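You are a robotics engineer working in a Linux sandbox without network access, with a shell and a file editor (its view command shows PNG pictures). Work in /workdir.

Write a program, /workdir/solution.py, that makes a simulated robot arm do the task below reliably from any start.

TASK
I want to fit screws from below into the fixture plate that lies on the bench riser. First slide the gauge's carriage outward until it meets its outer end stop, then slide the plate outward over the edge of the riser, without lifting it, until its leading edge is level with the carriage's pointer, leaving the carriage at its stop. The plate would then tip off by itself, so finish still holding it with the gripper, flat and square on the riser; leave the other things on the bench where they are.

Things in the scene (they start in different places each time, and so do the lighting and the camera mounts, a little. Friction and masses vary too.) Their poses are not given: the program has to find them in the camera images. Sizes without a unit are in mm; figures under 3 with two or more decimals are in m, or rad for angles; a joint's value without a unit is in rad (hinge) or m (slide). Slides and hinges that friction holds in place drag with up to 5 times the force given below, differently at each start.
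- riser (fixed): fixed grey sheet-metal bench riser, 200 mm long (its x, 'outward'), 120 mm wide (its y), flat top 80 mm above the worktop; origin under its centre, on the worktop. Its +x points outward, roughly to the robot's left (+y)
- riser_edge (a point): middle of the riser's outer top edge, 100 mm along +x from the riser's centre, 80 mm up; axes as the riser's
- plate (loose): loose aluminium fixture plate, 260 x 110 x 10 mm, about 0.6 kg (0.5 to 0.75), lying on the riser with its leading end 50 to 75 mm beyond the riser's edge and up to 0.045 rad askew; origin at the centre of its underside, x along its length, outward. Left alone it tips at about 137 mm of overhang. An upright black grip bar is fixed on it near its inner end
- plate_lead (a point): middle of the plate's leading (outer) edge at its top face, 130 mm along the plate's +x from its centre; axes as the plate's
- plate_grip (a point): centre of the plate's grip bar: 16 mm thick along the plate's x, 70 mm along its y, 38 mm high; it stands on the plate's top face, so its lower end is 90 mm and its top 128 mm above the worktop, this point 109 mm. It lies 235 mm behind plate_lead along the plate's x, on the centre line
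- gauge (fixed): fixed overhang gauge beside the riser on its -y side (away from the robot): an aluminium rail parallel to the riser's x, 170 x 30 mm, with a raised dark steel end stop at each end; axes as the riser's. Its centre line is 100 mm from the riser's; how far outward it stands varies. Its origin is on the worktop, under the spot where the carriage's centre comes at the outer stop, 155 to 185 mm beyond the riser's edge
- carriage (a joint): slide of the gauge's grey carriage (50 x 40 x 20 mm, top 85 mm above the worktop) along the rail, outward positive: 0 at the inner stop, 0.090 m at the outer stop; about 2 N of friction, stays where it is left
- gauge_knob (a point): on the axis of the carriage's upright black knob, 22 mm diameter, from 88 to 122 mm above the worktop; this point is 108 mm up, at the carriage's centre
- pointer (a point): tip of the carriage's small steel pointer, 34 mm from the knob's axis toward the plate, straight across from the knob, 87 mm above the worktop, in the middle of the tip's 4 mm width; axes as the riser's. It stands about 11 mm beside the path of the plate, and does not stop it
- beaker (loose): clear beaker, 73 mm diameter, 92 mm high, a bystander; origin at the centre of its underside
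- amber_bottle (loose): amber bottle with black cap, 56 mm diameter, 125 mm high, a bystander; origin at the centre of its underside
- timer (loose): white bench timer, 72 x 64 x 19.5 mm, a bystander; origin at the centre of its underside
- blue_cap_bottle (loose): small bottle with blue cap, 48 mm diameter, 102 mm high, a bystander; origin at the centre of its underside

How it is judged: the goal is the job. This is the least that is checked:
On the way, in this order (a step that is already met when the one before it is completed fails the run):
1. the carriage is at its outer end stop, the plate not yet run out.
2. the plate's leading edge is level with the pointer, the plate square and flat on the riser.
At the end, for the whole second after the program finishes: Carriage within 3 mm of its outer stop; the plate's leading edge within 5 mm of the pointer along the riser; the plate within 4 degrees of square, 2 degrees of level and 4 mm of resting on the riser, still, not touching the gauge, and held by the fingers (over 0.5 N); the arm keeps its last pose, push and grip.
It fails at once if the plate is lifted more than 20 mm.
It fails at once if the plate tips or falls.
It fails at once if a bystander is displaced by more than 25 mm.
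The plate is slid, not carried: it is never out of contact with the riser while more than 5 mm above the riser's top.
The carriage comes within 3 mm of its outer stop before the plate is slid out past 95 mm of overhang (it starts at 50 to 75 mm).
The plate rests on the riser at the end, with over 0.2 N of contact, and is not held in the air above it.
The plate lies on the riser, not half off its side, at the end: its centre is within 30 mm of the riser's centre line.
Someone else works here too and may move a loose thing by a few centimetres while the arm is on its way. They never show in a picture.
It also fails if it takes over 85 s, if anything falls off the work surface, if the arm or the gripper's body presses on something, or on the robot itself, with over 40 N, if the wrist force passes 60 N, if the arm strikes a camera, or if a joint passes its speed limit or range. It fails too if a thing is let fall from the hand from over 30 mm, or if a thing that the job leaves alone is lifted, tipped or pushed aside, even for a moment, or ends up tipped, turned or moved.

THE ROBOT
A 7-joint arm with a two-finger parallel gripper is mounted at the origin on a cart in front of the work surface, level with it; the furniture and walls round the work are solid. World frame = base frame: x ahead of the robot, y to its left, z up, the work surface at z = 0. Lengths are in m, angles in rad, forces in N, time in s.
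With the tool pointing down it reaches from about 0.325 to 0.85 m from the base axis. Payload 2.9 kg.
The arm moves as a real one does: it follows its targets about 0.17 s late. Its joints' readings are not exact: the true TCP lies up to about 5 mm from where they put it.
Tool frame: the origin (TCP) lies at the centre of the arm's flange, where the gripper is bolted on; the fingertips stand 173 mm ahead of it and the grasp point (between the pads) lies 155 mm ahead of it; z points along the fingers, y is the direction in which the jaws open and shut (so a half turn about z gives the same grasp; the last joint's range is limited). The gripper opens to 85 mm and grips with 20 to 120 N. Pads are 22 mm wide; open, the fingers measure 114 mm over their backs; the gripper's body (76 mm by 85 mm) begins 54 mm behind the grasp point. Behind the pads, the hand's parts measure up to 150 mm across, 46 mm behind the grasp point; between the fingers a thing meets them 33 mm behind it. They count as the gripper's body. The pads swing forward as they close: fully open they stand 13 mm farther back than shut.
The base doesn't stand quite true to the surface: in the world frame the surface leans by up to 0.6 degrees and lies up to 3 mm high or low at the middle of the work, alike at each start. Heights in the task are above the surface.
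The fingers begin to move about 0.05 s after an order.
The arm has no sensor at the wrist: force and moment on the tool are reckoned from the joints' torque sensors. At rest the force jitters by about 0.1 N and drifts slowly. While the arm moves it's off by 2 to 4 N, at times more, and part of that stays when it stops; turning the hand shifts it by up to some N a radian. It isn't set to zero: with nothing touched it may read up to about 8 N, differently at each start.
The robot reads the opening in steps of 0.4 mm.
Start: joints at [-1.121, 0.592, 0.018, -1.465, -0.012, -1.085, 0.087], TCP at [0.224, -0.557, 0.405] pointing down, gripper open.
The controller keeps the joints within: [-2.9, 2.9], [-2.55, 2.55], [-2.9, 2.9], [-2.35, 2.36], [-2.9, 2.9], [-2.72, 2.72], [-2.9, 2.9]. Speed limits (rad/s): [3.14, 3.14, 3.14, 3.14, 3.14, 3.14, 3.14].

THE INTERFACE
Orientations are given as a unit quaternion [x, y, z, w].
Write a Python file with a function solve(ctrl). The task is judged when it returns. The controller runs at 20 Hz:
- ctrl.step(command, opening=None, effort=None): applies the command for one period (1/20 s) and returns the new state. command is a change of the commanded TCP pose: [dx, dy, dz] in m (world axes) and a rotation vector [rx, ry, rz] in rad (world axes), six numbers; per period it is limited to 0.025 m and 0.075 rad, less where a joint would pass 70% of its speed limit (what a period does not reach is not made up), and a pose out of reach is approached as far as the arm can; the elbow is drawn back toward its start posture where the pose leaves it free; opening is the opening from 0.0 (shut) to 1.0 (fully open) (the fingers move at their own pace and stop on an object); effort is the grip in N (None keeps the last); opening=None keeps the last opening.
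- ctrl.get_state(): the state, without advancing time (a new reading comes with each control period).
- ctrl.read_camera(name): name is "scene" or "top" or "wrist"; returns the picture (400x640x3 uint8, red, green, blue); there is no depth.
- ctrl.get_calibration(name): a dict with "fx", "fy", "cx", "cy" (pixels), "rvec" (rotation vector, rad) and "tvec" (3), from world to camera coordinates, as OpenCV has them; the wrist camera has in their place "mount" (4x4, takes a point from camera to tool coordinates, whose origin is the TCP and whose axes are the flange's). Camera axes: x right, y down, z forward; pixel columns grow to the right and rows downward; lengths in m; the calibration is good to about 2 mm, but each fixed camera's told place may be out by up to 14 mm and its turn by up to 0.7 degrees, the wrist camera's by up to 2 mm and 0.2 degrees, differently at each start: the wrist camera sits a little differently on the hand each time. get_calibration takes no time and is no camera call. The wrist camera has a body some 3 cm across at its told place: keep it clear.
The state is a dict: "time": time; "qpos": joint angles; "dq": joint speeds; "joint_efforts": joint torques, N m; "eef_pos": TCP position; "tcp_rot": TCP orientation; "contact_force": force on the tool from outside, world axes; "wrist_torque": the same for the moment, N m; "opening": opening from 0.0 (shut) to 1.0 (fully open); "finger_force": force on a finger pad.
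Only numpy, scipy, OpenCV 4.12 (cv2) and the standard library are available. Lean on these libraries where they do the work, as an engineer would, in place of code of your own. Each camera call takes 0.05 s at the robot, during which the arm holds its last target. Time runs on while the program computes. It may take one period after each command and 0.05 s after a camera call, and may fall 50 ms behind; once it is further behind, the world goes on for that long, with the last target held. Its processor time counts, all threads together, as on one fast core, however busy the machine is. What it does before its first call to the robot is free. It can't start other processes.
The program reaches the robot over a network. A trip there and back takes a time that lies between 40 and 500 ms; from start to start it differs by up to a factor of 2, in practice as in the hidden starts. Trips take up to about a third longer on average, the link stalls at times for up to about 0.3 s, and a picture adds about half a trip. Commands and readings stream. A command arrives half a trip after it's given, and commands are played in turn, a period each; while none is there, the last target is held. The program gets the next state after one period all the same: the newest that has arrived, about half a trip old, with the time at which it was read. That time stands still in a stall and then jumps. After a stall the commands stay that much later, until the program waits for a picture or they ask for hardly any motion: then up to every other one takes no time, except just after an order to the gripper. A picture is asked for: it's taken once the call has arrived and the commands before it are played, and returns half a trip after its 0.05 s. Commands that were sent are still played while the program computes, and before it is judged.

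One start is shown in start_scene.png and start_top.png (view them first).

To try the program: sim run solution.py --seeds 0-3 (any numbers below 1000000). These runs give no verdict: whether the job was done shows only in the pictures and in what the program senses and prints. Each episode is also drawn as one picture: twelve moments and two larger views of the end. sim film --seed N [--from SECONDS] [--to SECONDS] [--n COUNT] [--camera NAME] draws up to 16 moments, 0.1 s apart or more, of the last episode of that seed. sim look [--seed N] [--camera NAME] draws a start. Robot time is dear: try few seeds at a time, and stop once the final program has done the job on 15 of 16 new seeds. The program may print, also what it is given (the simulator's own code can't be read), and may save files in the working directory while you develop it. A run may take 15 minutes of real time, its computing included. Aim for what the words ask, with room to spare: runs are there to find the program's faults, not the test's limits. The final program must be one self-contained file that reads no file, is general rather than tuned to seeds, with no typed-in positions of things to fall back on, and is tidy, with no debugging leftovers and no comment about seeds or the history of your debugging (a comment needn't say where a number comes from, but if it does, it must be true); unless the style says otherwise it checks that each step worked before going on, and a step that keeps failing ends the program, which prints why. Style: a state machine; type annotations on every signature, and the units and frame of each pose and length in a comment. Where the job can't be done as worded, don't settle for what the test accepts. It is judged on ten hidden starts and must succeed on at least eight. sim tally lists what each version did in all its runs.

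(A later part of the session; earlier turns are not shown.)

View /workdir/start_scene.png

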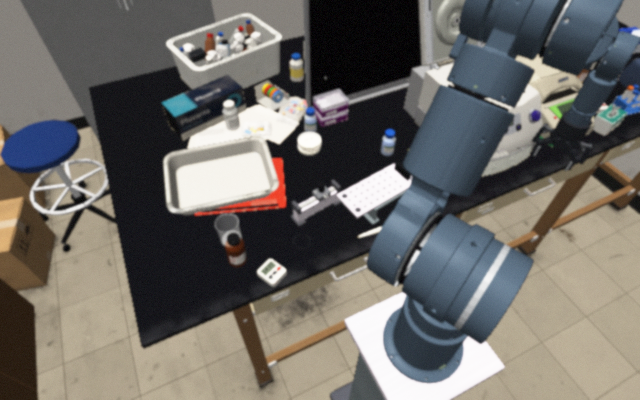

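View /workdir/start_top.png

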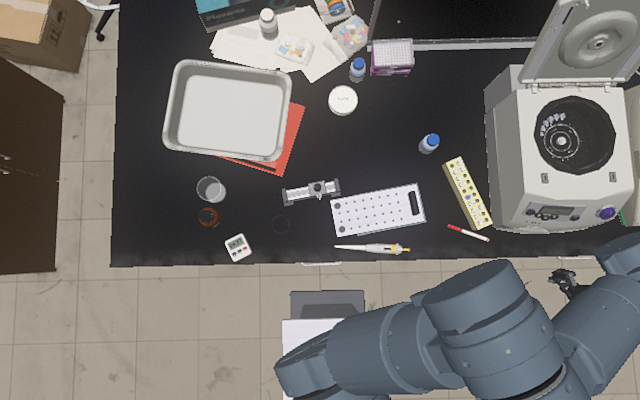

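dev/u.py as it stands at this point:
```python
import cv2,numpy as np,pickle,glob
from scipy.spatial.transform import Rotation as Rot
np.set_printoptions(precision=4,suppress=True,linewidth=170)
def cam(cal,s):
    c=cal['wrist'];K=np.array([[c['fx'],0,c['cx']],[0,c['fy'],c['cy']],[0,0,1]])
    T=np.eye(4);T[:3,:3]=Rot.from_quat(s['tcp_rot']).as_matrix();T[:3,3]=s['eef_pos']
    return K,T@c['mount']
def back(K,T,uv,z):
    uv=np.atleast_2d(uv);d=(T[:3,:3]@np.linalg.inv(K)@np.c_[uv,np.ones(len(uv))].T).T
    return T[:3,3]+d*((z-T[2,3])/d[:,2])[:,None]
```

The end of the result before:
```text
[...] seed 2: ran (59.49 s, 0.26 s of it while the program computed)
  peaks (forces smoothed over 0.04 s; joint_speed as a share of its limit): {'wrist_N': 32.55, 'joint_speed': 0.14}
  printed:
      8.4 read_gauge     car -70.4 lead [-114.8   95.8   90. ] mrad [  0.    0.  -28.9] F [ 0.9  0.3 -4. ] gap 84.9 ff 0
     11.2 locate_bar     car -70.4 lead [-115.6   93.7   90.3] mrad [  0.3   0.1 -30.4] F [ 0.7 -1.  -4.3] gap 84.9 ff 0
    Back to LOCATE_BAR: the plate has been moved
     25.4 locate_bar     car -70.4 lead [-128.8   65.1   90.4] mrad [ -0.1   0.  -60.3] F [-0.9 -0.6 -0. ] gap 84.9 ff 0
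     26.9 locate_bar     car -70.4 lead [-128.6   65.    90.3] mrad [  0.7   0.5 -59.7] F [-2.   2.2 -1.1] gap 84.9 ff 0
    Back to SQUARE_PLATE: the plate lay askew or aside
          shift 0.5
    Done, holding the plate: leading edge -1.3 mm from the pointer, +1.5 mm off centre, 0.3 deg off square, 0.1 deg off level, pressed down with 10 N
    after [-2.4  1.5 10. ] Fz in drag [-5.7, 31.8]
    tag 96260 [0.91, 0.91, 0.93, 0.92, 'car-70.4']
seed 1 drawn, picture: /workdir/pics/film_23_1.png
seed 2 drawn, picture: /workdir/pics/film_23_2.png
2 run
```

```bash
cd /workdir; cat solution.py; cd dev; python3 - <<'E'
from u import *
for t in (63996,56523,50806,98123,83589,88504,56840,96260):
  d=pickle.load(open(f'../data/r_{t}.pkl','rb'));G=d['marks'][-1][2];U=d['marks'][-1][4]
  L=d['log'];i=max(k for k,l in enumerate(L) if l[2]['finger_force']<30)
  z=np.array([(l[2]['eef_pos']-G[:3,3])@G[:3,2] for l in L[i+1:]])*1e3;f=np.array([(l[2]['contact_force']-U)[2] for l in L[i+1:]])
  print(t,'hand z range while gripping',np.ptp(z).round(2),'s with Fz<-3',(f<-3).sum()*.05)
E
```

```text
"""Run the gauge's carriage to its outer stop, then slide the plate out to its pointer and hold it.

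Units are m, rad, N and s. A pose is a 4x4 matrix taking points of a thing's frame to another frame.
Frames:
  world  the robot's base frame
  tool   origin at the flange (TCP), z along the fingers, the jaws open along y
  plate  origin at the centre of the plate's TOP face, x outward, z up
  gauge  origin on the worktop under the carriage's centre at its outer stop,
         x outward, y toward the riser, z normal to the worktop
"""
from __future__ import annotations

from collections import Counter
from dataclasses import dataclass
from enum import Enum, auto
from typing import Any, Callable

import cv2
import numpy as np
from numpy.typing import ArrayLike
from scipy.ndimage import gaussian_filter1d, map_coordinates
from scipy.sparse.csgraph import connected_components
from scipy.spatial.transform import Rotation
from scipy.stats import siegelslopes

Array = np.ndarray

# Plate: m, plate frame.
PLATE_LENGTH, PLATE_WIDTH = 0.260, 0.110
LEAD_X = 0.130
BAR_X, BAR_THICKNESS, BAR_WIDTH = -0.105, 0.016, 0.070
BAR_GRASP_Z = 0.024
HOLE_PITCH, HOLE_DIAMETER = 0.025, 0.0066
FIRST_HOLE = (-0.065, -0.0375)      # innermost hole of the row next to the gauge
HOLE_COLUMNS, HOLE_ROWS = 8, 4      # counts

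# Gauge and riser: m, gauge frame.
PLATE_TOP_Z = 0.090
RISER_Y = 0.100
RAIL_Z, RAIL_HALF_WIDTH = 0.060, 0.015
RAIL_INNER_X, RAIL_OUTER_X = -0.118, 0.028      # where the bright rail meets the end stops
RAIL_FLANGE_Y = np.linspace(0.008, 0.012, 5)    # the rail's plain strip on the plate's side
RAIL_CLEAR_X = 0.034                            # from the knob's axis to where the rail shows
STOP_TOP_Z = 0.083
CARRIAGE_LENGTH, CARRIAGE_WIDTH, CARRIAGE_TRAVEL = 0.050, 0.040, 0.090
POINTER_Y, POINTER_Z = 0.034, 0.087
KNOB_RADIUS, KNOB_GRASP_Z = 0.011, 0.113

SCAN_STEP = 0.00025         # m, between the samples across an edge

# Robot.
PERIOD = 0.05               # s
GRASP_DEPTH = 0.155         # m, tool z of the grasp point
STROKE = 0.085              # m, between the open pads
KNOB_GAP = 0.040            # m, between the pads while they straddle the knob
PUSH_EFFORT = 20.0          # N
HOLD_EFFORT = 40.0          # N
CREEP_SPEED = 0.003         # m/s, onto the end stop
CREEP_LIMIT = 0.014         # m of target travel past the expected stop; the arm gives way
STOP_PAD_FORCE = 7.5        # N as read: about half the load when only one pad pushes
TOUCH_FORCE = 15.0          # N at the tool, against a move that should be free
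BLOCKED_FORCE = 30.0        # N at the tool, against a sliding move
DRAG_SPEED = 0.012          # m/s, of the held plate along the riser
DRAG_SIDE_SPEED = 0.004     # m/s, of the held plate across the riser
DRAG_TURN_RATE = 0.04       # rad/s, of the held plate
PRESS = 11.0                # N, down on the grip bar to keep the plate on the riser
PRESS_GAIN = 8e-5           # m/s of descent for each N that is missing
SURVEY_Z, LOOK_Z = 0.46, 0.335      # m, TCP above the worktop
CLEARANCE = 0.040           # m, from a grasp up to where the fingers pass over knob or bar

# What counts as done.
STOP_TOLERANCE = 0.0025     # m, carriage to its outer stop as seen, once the stop is felt
LEAD_TOLERANCE = 0.002      # m, leading edge to pointer along the riser
SIDE_TOLERANCE = 0.005      # m, leading edge to the riser's centre line
ANGLE_TOLERANCE = 0.02      # rad, from square and level
MAX_VISITS = 5              # to any one state
DEADLINE = 76.0             # s, after which no step is begun


class Failure(Exception):
    """A step cannot be completed; the message says why."""


# ---------------------------------------------------------------- geometry

def pose(x: float = 0.0, y: float = 0.0, z: float = 0.0, yaw: float = 0.0) -> Array:
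    """Pose shifted by x, y, z (m, parent frame) and turned by yaw (rad) about z."""
    return pose_from([x, y, z], Rotation.from_euler("z", yaw))


def pose_from(position: ArrayLike, rotation: Rotation) -> Array:
    """Pose from a position (m) and a rotation, both in the parent frame."""
    matrix = np.eye(4)
    matrix[:3, :3], matrix[:3, 3] = rotation.as_matrix(), np.ravel(position)
    return matrix


def transform(frame: Array, points: ArrayLike) -> Array:
    """Take points (m, last axis xyz) from a frame to its parent."""
    return np.asarray(points) @ frame[:3, :3].T + frame[:3, 3]


def relative(frame: Array, thing: Array) -> Array:
    """Pose of a thing in a frame, from the world poses (m) of both."""
    return np.linalg.inv(frame) @ thing


def yaw_of(frame: Array) -> float:
    """Heading (rad) of a frame's x axis in its parent."""
    return float(np.arctan2(frame[1, 0], frame[0, 0]))


def tool_at(spot: Array) -> Array:
    """Tool pose that puts the grasp point on a spot (both m, world), pointing down the spot's z.

    The jaws open along the spot's x and the camera is on its -y side.
    """
    axes = Rotation.from_matrix([[0, -1, 0], [-1, 0, 0], [0, 0, -1]])
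    return spot @ pose_from([0, 0, GRASP_DEPTH], axes)


# ---------------------------------------------------------------- vision

@dataclass
class View:
    """One picture and the camera that took it."""

    image: Array        # darkest colour channel, so that coloured things count as dark
    matrix: Array       # intrinsics, pixels
    camera: Array       # camera pose: m, world

    def project(self, frame: Array, points: ArrayLike) -> Array:
        """Pixels (column, row) of points (m) given in a frame (m, world)."""
        rays = transform(relative(self.camera, frame), points) @ self.matrix.T
        return rays[..., :2] / rays[..., 2:]

    def unproject(self, frame: Array, pixels: Array) -> Array:
        """Where pixels' rays meet the xy plane of a frame (m, world): x, y in m, that frame."""
        eye = relative(frame, self.camera)
        rays = np.c_[pixels, np.ones(len(pixels))] @ np.linalg.inv(self.matrix).T @ eye[:3, :3].T
        return eye[:2, 3] - rays[:, :2] * eye[2, 3] / rays[:, 2:]

    def brightness(self, frame: Array, x: Array, y: Array) -> Array:
        """Brightness at points x, y (m) in the xy plane of a frame (m, world); 0 out of view."""
        pixels = self.project(frame, np.stack([x, y, np.zeros_like(x)], axis=-1))
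        return map_coordinates(self.image, [pixels[..., 1], pixels[..., 0]], np.float32, order=1)

    def sample(self, frame: Array, xs: Array, ys: Array) -> Array:
        """Brightness [y, x] on a grid (m) in the xy plane of a frame (m, world)."""
        return self.brightness(frame, *np.meshgrid(xs, ys))


def plate_shade(x: Array, y: Array) -> Array:
    """Brightness (0 to 1) of the plate on the dark worktop, at x, y (m, plate frame)."""
    body = (abs(x) < PLATE_LENGTH / 2) & (abs(y) < PLATE_WIDTH / 2)
    bar = (abs(x - BAR_X) < BAR_THICKNESS / 2) & (abs(y) < BAR_WIDTH / 2)
    return np.select([bar, body], [0.1, 0.9], 0.1)


def carriage_shade(x: Array, y: Array) -> Array:
    """Brightness (0 to 1) of the carriage at x, y (m from the knob's axis, gauge axes)."""
    knob = np.hypot(x, y) < KNOB_RADIUS
    screws = np.hypot(abs(x) - 0.018, y + 0.012) < 0.003
    body = (abs(x) < CARRIAGE_LENGTH / 2) & (abs(y) < CARRIAGE_WIDTH / 2)
    line = (abs(x) < 0.0012) & (y > 0.019) & (y < 0.031)
    pointer = (y > 0.018) & (((abs(x) < 0.007) & (y < 0.029)) | ((abs(x) < 0.002) & (y < POINTER_Y)))
    return np.select([knob, line, screws | pointer, body], [0.15, 0.4, 0.85, 0.65], 0.15)


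def match(view: View, frame: Array, half_area: tuple[float, float],
          shade: Callable[[Array, Array], Array], extent: tuple[float, float, float, float],
          yaws: ArrayLike, cell: float) -> tuple[Array, float]:
    """Find a flat pattern in a frame's xy plane; return its pose (m, world) and its correlation.

    half_area (m) is searched round the frame's origin at each of the yaws (rad, that frame);
    extent is the pattern's x0, x1, y0, y1 (m, its own frame); cell is the resolution (m).
    """
    grid = np.meshgrid(np.arange(extent[0], extent[1], cell) + cell / 2,
                       np.arange(extent[2], extent[3], cell) + cell / 2)
    template = cv2.GaussianBlur(shade(*grid).astype(np.float32), (0, 0), 1.0)
    xs = np.arange(extent[0] - half_area[0], extent[1] + half_area[0], cell) + cell / 2
    ys = np.arange(extent[2] - half_area[1], extent[3] + half_area[1], cell) + cell / 2
    found = []
    for yaw in yaws:
        turned = frame @ pose(yaw=yaw)
        scores = cv2.matchTemplate(view.sample(turned, xs, ys), template, cv2.TM_CCOEFF_NORMED)
        _, score, _, (column, row) = cv2.minMaxLoc(scores)
        found.append((turned @ pose(column * cell - half_area[0], row * cell - half_area[1]), score))
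    return max(found, key=lambda candidate: candidate[1])


def find_plate(view: View) -> Array | None:
    """Rough plate pose (m, world) from the top camera, anywhere in reach ahead of the robot."""
    ahead = pose(0.59, 0.0, PLATE_TOP_Z, np.pi / 2)     # m, world: the middle of the arm's reach
    plate, score = match(view, ahead, (0.36, 0.26), plate_shade, (-0.152, 0.152, -0.08, 0.08),
                         np.arange(-0.6, 0.61, 0.04), 0.004)
    return plate if score > 0.6 else None


def measure_plate(view: View, guess: Array) -> Array | None:
    """Plate pose (m, world) from its grid of holes; the guess gives height and rough heading."""
    settings = cv2.SimpleBlobDetector_Params()
    settings.minThreshold, settings.maxThreshold, settings.thresholdStep = 50, 240, 12
    settings.minArea, settings.maxArea, settings.minDistBetweenBlobs = 12, 600, 5
    settings.minConvexity, settings.minInertiaRatio = 0.85, 0.4
    blobs = cv2.SimpleBlobDetector_create(settings).detect(view.image)
    if not blobs:
        return None
    pixels = np.array([blob.pt for blob in blobs])
    spots = view.unproject(guess, pixels) @ [1, 1j]     # m, x + iy in the guessed plate frame
    rims = view.unproject(guess, pixels + [[blob.size, 0] for blob in blobs]) @ [1, 1j]
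    rings = spots[:, None] + HOLE_DIAMETER * np.exp(2j * np.pi * np.arange(12) / 12)
    metal = view.brightness(guess, rings.real, rings.imag)
    likely = ((abs(abs(rims - spots) - HOLE_DIAMETER) < 0.002)
              & (metal.min(axis=1) > 0.75 * metal.max(axis=1)))

    steps = spots[:, None] - spots
    adjacent = (abs(abs(steps) - HOLE_PITCH) < 0.002) & likely & likely[:, None]
    meshed = adjacent.sum(axis=1) >= 2
    adjacent &= meshed & meshed[:, None]
    labels = connected_components(adjacent)[1]
    grid = labels == np.bincount(labels).argmax()
    if grid.sum() < 6:
        return None
    heading = np.angle(np.sum(steps[adjacent & grid] ** 4)) / 4
    cells = (spots[grid] - spots[grid][0]) * np.exp(-1j * heading) / HOLE_PITCH
    cells = np.round(np.c_[cells.real, cells.imag])
    cells -= cells.min(axis=0)
    if np.any(cells.max(axis=0) >= [HOLE_COLUMNS, HOLE_ROWS]):
        return None

    holes = np.c_[cells * HOLE_PITCH + FIRST_HOLE, np.zeros(len(cells))]    # m, plate frame
    pixels = pixels[grid]
    start = relative(view.camera, guess)
    rvec, tvec = Rotation.from_matrix(start[:3, :3]).as_rotvec(), start[:3, 3].copy()
    while len(holes) >= 6:
        rvec, tvec = cv2.solvePnP(holes, pixels, view.matrix, None, rvec, tvec, True)[1:]
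        plate = view.camera @ pose_from(tvec, Rotation.from_rotvec(rvec.ravel()))
        misfit = np.linalg.norm(view.project(plate, holes) - pixels, axis=1)
        if misfit.max() < 0.6:
            return plate if grid_is_anchored(view, plate) else None
        keep = misfit < misfit.max()
        holes, pixels = holes[keep], pixels[keep]
    return None


def grid_is_anchored(view: View, plate: Array) -> bool:
    """Whether the bar and the side edge are where a plate pose (m, world) puts them."""
    xs = np.linspace(-0.004, 0.004, 5)      # m, a small patch
    metal, bar, beside = (np.median(view.sample(plate, xs + x, xs + y)) for x, y in
                          [(-0.0275, -0.047), (BAR_X, -0.025), (-0.0525, -0.0725)])
    return bool(bar < 0.6 * metal and beside < 0.93 * metal)


def find_carriage(view: View, guess: Array, reach: tuple[float, float], yaws: ArrayLike,
                  cell: float) -> Array | None:
    """Pose (m, world) of the worktop under the knob, within reach (m, x and y) of a guess at it."""
    top, score = match(view, guess @ pose(z=POINTER_Z), reach, carriage_shade,
                       (-0.024, 0.024, -0.018, 0.040), yaws, cell)
    return top @ pose(z=-POINTER_Z) if score > 0.5 else None


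def falling_edge(profile: Array, places: Array) -> float | None:
    """Place (m, as the places) of the steepest drop in a brightness profile, if it is distinct."""
    slope = -gaussian_filter1d(profile, 2.0, order=1)
    peak = int(slope.argmax())
    if not 6 <= peak < len(profile) - 6 or profile[peak + 6] > 0.8 * profile[peak - 6] - 10:
        return None
    near = slice(peak - 4, peak + 5)
    return float(np.average(places[near], weights=np.maximum(slope[near] - slope[peak] / 2, 0)))


def rail_lengths(view: View, rail: Array) -> dict[int, float]:
    """How far (m) the bright rail runs outward (+1) and inward (-1) of a frame on it (m, world)."""
    along = np.arange(RAIL_CLEAR_X, 0.130, SCAN_STEP)
    runs = {side: view.sample(rail, side * along, RAIL_FLANGE_Y).mean(axis=0) for side in (1, -1)}
    white = max(np.median(run[along < RAIL_CLEAR_X + 0.010]) for run in runs.values())
    return {side: along[np.argmax(run < 0.7 * white)] for side, run in runs.items()}


def align_to_rail(view: View, rail: Array) -> Array | None:
    """Turn and shift a frame under the carriage (m, world) onto the rail's centre line."""
    xs = np.concatenate([side * np.arange(RAIL_CLEAR_X, length - 0.004, 0.002)
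                         for side, length in rail_lengths(view, rail).items()])
    across = RAIL_HALF_WIDTH + np.arange(-0.007, 0.007, SCAN_STEP)
    edge = [(x, y) for x, profile in zip(xs, view.sample(rail, xs, across).T)
            if (y := falling_edge(profile, across)) is not None]
    if len(edge) < 10:
        return None
    slope, offset = siegelslopes([y for _, y in edge], [x for x, _ in edge])
    return rail @ pose(y=offset - RAIL_HALF_WIDTH, yaw=np.arctan(slope))


def measure_gauge(view: View, carriage: Array) -> Array | None:
    """Gauge pose (m, world) from the bright rail on either side of the carriage (m, world)."""
    rail = carriage @ pose(z=RAIL_Z)
    for _ in range(2):
        rail = align_to_rail(view, rail)
        if rail is None:
            return None
    lengths = rail_lengths(view, rail)
    side = max(lengths, key=lengths.get)
    near_end = lengths[side] + np.arange(-0.005, 0.005, SCAN_STEP)
    end = falling_edge(view.sample(rail, side * near_end, RAIL_FLANGE_Y).mean(axis=0), near_end)
    if end is None:
        return None
    to_go = side * end - (RAIL_OUTER_X if side > 0 else RAIL_INNER_X)   # m, carriage to outer stop
    if not -0.004 < to_go < CARRIAGE_TRAVEL + 0.004:
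        return None
< truncated lines 310-397 >
...AUGE = auto()
    PUSH_CARRIAGE = auto()
    CHECK_CARRIAGE = auto()
    LOCATE_BAR = auto()
    STRADDLE_BAR = auto()
    GRIP_BAR = auto()
    SQUARE_PLATE = auto()
    SLIDE_PLATE = auto()
    CHECK_PLATE = auto()
    DONE = auto()


class Job:
    """The state machine: each state's method does one step, checks it and names the next state."""

    def __init__(self, ctrl: Any) -> None:
        self.arm = Arm(ctrl)
        self.plate = np.eye(4)          # pose as last seen: m, world
        self.gauge = np.eye(4)          # pose as last seen: m, world
        self.carriage_x = 0.0           # m, gauge frame
        self.stop_felt = False
        self.unloaded = np.zeros(3)     # N, world axes: the force reading with nothing touched
        self.visits: Counter[State] = Counter()
        self.trouble = "none"           # why the last repeated step had to be repeated

    def run(self) -> None:
        """Step through the states until done; raise Failure when one keeps failing."""
        steps: dict[State, Callable[[], State]] = {
            State.SPOT_PLATE: self.spot_plate,
            State.SURVEY: self.survey,
            State.READ_GAUGE: self.read_gauge,
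            State.PUSH_CARRIAGE: self.push_carriage,
            State.CHECK_CARRIAGE: self.check_carriage,
            State.LOCATE_BAR: self.locate_bar,
            State.STRADDLE_BAR: self.straddle_bar,
            State.GRIP_BAR: self.grip_bar,
            State.SQUARE_PLATE: self.square_plate,
            State.SLIDE_PLATE: self.slide_plate,
            State.CHECK_PLATE: self.check_plate,
        }
        state = State.SPOT_PLATE
        while state is not State.DONE:
            self.visits[state] += 1
            if self.visits[state] > MAX_VISITS:
                raise Failure(f"{state.name} was tried {MAX_VISITS} times: {self.trouble}")
            if self.arm.state["time"] > DEADLINE:
                raise Failure(f"out of time before {state.name}; last trouble: {self.trouble}")
            state = steps[state]()

    def retry(self, state: State, trouble: str) -> State:
        """Note what is wrong and go back to a state."""
        self.trouble = trouble
        print(f"Back to {state.name}: {trouble}")
        return state

    def load(self, force: Array) -> Array:
        """Contact force on the tool (N, gauge axes) from a reading (N, world axes)."""
        return (force - self.unloaded) @ self.gauge[:3, :3]

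    def bar_foot(self) -> Array:
        """Pose (m, world) of the grip bar's foot, with its axes levelled to the riser's top."""
        bar = relative(self.gauge, self.plate @ pose(BAR_X))
        return self.gauge @ pose(*bar[:3, 3], yaw_of(bar))

    def leading_edge(self) -> Array:
        """Pose (m, gauge frame) of the middle of the plate's leading edge."""
        return relative(self.gauge, self.plate @ pose(LEAD_X))

    def holding(self) -> bool:
        """Whether the pads are clamped on something as thick as the bar."""
        return (abs(self.arm.gap() - BAR_THICKNESS) < 0.003
                and self.arm.state["finger_force"] > HOLD_EFFORT / 2)

    def grasp_offset(self) -> Array:
        """Pose (m, tool) that the tool should have for a centred grasp of the bar."""
        return relative(self.arm.tool(), tool_at(self.bar_foot() @ pose(z=BAR_GRASP_Z)))

    def update_plate(self, view: View, guess: Array) -> bool:
        """Measure the plate near a guessed pose (m, world); say whether it was seen."""
        plate = measure_plate(view, guess)
        self.plate = guess if plate is None else plate
        return plate is not None

    def update_gauge(self, attempt: int) -> bool:
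        """From close above the knob, measure the rail and the carriage; say whether they were seen."""
        aside = 0.005 * (attempt - 1)       # m, gauge frame: a new view each try
        view = self.arm.look_from(self.gauge @ pose(self.carriage_x, -0.008 - aside, LOOK_Z))
        rough = find_carriage(view, self.gauge @ pose(self.carriage_x), (0.095, 0.015),
                              np.arange(-0.12, 0.125, 0.015), 0.001)
        if rough is None or (gauge := measure_gauge(view, rough)) is None:
            return False
        on_rail = gauge @ pose(relative(gauge, rough)[0, 3])
        carriage = find_carriage(view, on_rail, (0.004, 0.003), [0.0], SCAN_STEP)
        if carriage is None:
            return False
        self.gauge, self.carriage_x = gauge, relative(gauge, carriage)[0, 3]
        return True

    def press_step(self, command: Array) -> float:
        """Give a command (m, rad, world axes) while regulating the press; return the press (N)."""
        load = self.load(self.arm.state["contact_force"])
        if np.hypot(*load[:2]) > BLOCKED_FORCE:
            raise Failure("the plate is blocked")
        if self.arm.state["time"] > DEADLINE:
            raise Failure("out of time while sliding the plate")
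        rise = (load[2] - PRESS) * PRESS_GAIN * PERIOD      # m, along the gauge's z
        self.arm.step(command + np.r_[self.gauge[:3, 2] * rise, 0, 0, 0])
        return load[2]

    def drag(self, lead_x: float) -> None:
        """Slide the held plate, pressed down, until it is square, centred on the riser and has its
        leading edge at lead_x (m, gauge frame)."""
        arm, bar = self.arm, self.bar_foot()
        goal = self.gauge @ pose(lead_x - LEAD_X + BAR_X, RISER_Y, relative(self.gauge, bar)[2, 3])
        offset = arm.offset_to(goal @ relative(bar, arm.target))
        along, aside, _ = abs(offset[:3] @ self.gauge[:3, :3])      # m, gauge axes
        duration = max(along / DRAG_SPEED, aside / DRAG_SIDE_SPEED,
                       np.linalg.norm(offset[3:]) / DRAG_TURN_RATE, 0.5)      # s
        remaining, pace, press = 1.0, 0.0, PRESS
        while remaining > 0:
            # Joint friction upsets the press when a joint reverses: start gently, and slow down
            # until the press is restored.
            pace = np.clip(min(pace + 0.5 * PERIOD, 1.3 - abs(press - PRESS) / 10.0), 0.1, 1.0)
            share = min(remaining, pace * PERIOD / duration)
            press = self.press_step(offset * share)
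            remaining -= share
        for _ in range(round(1.0 / PERIOD)):
            self.press_step(np.zeros(6))
        self.plate = goal @ pose(-BAR_X)

    def spot_plate(self) -> State:
        """Find the plate roughly with the top camera, then rise clear of the bench's equipment."""
        plate = find_plate(self.arm.look("top", PERIOD))
        if plate is None:
            return self.retry(State.SPOT_PLATE, "the top camera shows no plate")
        self.plate = plate
        self.arm.move(pose(z=SURVEY_Z + CLEARANCE - self.arm.target[2, 3]) @ self.arm.target)
        return State.SURVEY

    def survey(self) -> State:
        """From high up, measure the plate, whose top gives the bench's plane, and find the gauge."""
        aside = 0.012 * (self.visits[State.SURVEY] - 1)     # m, plate frame: a new view each try
        view = self.arm.look_from(
            self.plate @ pose(0.10 - aside, -0.115 + aside / 2, SURVEY_Z - PLATE_TOP_Z))
        if not self.update_plate(view, self.plate):
            return self.retry(State.SURVEY, "the plate's holes are not seen")
        carriage = find_carriage(view, self.plate @ pose(0.19, -RISER_Y, -PLATE_TOP_Z), (0.13, 0.09),
                                 np.arange(-0.36, 0.37, 0.04), 0.001)
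        if carriage is None:
            return self.retry(State.SURVEY, "the carriage is not seen")
        self.carriage_x = -CARRIAGE_TRAVEL / 2
        self.gauge = carriage @ pose(-self.carriage_x)
        return State.READ_GAUGE

    def read_gauge(self) -> State:
        """Measure the gauge well enough to reach for the knob."""
        if not self.update_gauge(self.visits[State.READ_GAUGE]):
            return self.retry(State.SURVEY, "the gauge is not made out")
        return State.PUSH_CARRIAGE

    def push_carriage(self) -> State:
        """Straddle the knob and push it outward with the inner pad until the stop is felt."""
        arm = self.arm
        knob_at_stop = self.gauge @ pose(z=KNOB_GRASP_Z)    # m, world
        arm.set_jaws(KNOB_GAP, PUSH_EFFORT)
        arm.move(tool_at(knob_at_stop @ pose(self.carriage_x, z=CLEARANCE)), 0.12)
        arm.move(tool_at(knob_at_stop @ pose(self.carriage_x)), 0.06)
        self.unloaded = arm.wait(0.3)
        arm.move(tool_at(knob_at_stop @ pose(KNOB_GAP / 2 - KNOB_RADIUS)), 0.04)
        creep = np.r_[self.gauge[:3, 0] * CREEP_SPEED * PERIOD, 0, 0, 0]
        for _ in range(round(CREEP_LIMIT / CREEP_SPEED / PERIOD)):
            resistance = -self.load(arm.step(creep))[0]
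            self.stop_felt = arm.state["finger_force"] > STOP_PAD_FORCE or resistance > BLOCKED_FORCE
            if self.stop_felt:
                break
        arm.move(tool_at(knob_at_stop), 0.04)
        arm.wait(0.2)
        arm.move(tool_at(knob_at_stop @ pose(z=CLEARANCE)), 0.1)
        self.carriage_x = 0.0
        return State.CHECK_CARRIAGE

    def check_carriage(self) -> State:
        """See that the carriage stands at its stop; from then on the pointer marks the gauge's origin."""
        if not self.update_gauge(self.visits[State.CHECK_CARRIAGE]):
            return self.retry(State.CHECK_CARRIAGE, "the gauge is not made out")
        if self.carriage_x < -STOP_TOLERANCE:
            return self.retry(State.PUSH_CARRIAGE,
                              f"the carriage is {-self.carriage_x * 1000:.1f} mm short of its stop")
        if not self.stop_felt:
            return self.retry(State.PUSH_CARRIAGE, "the end stop was not felt")
        self.gauge, self.carriage_x = self.gauge @ pose(self.carriage_x), 0.0
        return State.LOCATE_BAR

    def locate_bar(self) -> State:
        """Measure the plate afresh from just above its grip bar."""
        self.arm.set_jaws(STROKE, PUSH_EFFORT)
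        self.arm.move(tool_at(self.bar_foot() @ pose(z=BAR_GRASP_Z + CLEARANCE)))
        if not self.update_plate(self.arm.look(), self.plate):
            higher = self.plate @ pose(0, -PLATE_WIDTH / 2, SURVEY_Z - PLATE_TOP_Z)
            self.update_plate(self.arm.look_from(higher), self.plate)
            return self.retry(State.LOCATE_BAR, "the plate's holes are not seen")
        if np.hypot(*self.grasp_offset()[:2, 3]) > 0.010:
            return self.retry(State.LOCATE_BAR, "the plate has been moved")
        return State.STRADDLE_BAR

    def straddle_bar(self) -> State:
        """Lower the open jaws round the bar and see that it stands midway between them."""
        arm = self.arm
        self.unloaded = arm.wait(0.2)
        for command in arm.path(tool_at(self.bar_foot() @ pose(z=BAR_GRASP_Z)), 0.04):
            if self.load(arm.step(command))[2] > TOUCH_FORCE:
                return self.retry(State.LOCATE_BAR, "a finger met something on the way down")
        if not self.update_plate(arm.look(), self.plate):
            return self.retry(State.LOCATE_BAR, "the plate's holes are not seen")
        bar = self.grasp_offset()
        if np.hypot(*bar[:2, 3]) > 0.005 or abs(yaw_of(bar)) > 0.03:
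            return self.retry(State.LOCATE_BAR, "the bar is not midway between the jaws")
        return State.GRIP_BAR

    def grip_bar(self) -> State:
        """Close on the bar while easing down, until the riser is felt to bear the press."""
        arm = self.arm
        self.unloaded = arm.wait(0.3)
        arm.set_jaws(0.0, HOLD_EFFORT)
        seated = False
        for _ in range(round(6.0 / PERIOD)):
            seated = self.press_step(np.zeros(6)) > PRESS / 2 and self.holding()
            if seated:
                break
        seen = self.update_plate(arm.look(settle=0.2), self.plate)
        if seated and seen and abs(self.grasp_offset()[0, 3]) < 0.010:
            return State.SQUARE_PLATE
        arm.set_jaws(STROKE, PUSH_EFFORT)
        arm.wait(0.8)
        return self.retry(State.LOCATE_BAR, "the bar is not held at its middle and pressed down")

    def square_plate(self) -> State:
        """If the plate lies far askew or aside, straighten it before it runs out beside the gauge."""
        lead = self.leading_edge()
        if abs(lead[1, 3] - RISER_Y) < 0.010 and abs(yaw_of(lead)) < 0.06:
            return State.SLIDE_PLATE
        self.drag(lead[0, 3] + 0.008)
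        self.update_plate(self.arm.look(settle=PERIOD), self.plate)
        return self.retry(State.SQUARE_PLATE, "the plate lay askew or aside")

    def slide_plate(self) -> State:
        """Slide the plate until its leading edge should be level with the pointer."""
        self.drag(0.0)
        return State.CHECK_PLATE

    def check_plate(self) -> State:
        """Compare the plate with the gauge in one picture, and feel that it is held and resting."""
        arm = self.arm
        view = arm.look(settle=PERIOD)
        if not self.update_plate(view, self.plate):
            return self.retry(State.CHECK_PLATE, "the plate's holes are not seen")
        if not self.holding():
            raise Failure("the grip on the bar is lost")
        # The pointer is out of view from here, but the inner stop shows where the gauge stands.
        self.gauge = self.gauge @ pose(z=relative(self.gauge, self.bar_foot())[2, 3] - PLATE_TOP_Z)
        shift = inner_stop_shift(view, self.gauge)
        if shift is None:
            print("The inner stop is not made out; going by where the pointer was seen before")
        else:
            self.gauge = self.gauge @ pose(shift)

        lead = self.leading_edge()
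        along, aside = lead[0, 3], lead[1, 3] - RISER_Y             # m, gauge axes
        skew, tilt = abs(yaw_of(lead)), np.hypot(*lead[:2, 2])      # rad
        press = self.load(arm.wait(0.2))[2]
        summary = (f"leading edge {along * 1000:+.1f} mm from the pointer, {aside * 1000:+.1f} mm off "
                   f"centre, {np.degrees(skew):.1f} deg off square, {np.degrees(tilt):.1f} deg off "
                   f"level, pressed down with {press:.0f} N")
        if (abs(along) > LEAD_TOLERANCE or abs(aside) > SIDE_TOLERANCE
                or max(skew, tilt) > ANGLE_TOLERANCE or press < PRESS / 3):
            return self.retry(State.SLIDE_PLATE, summary)
        print(f"Done, holding the plate: {summary}")
        return State.DONE


def solve(ctrl: Any) -> None:
    """Do the job; on a failure, stop where the arm is, keeping any grip, and say why."""
    cv2.setNumThreads(1)
    try:
        Job(ctrl).run()
    except Failure as failure:
        print(f"Stopped: {failure}")
63996 hand z range while gripping 0.22 s with Fz<-3 0.0
56523 hand z range while gripping 0.22 s with Fz<-3 0.0
50806 hand z range while gripping 0.42 s with Fz<-3 0.1
98123 hand z range while gripping 0.09 s with Fz<-3 0.0
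83589 hand z range while gripping 0.35 s with Fz<-3 0.5
88504 hand z range while gripping 0.17 s with Fz<-3 0.0
56840 hand z range while gripping 0.14 s with Fz<-3 0.0
96260 hand z range while gripping 0.37 s with Fz<-3 0.0
```

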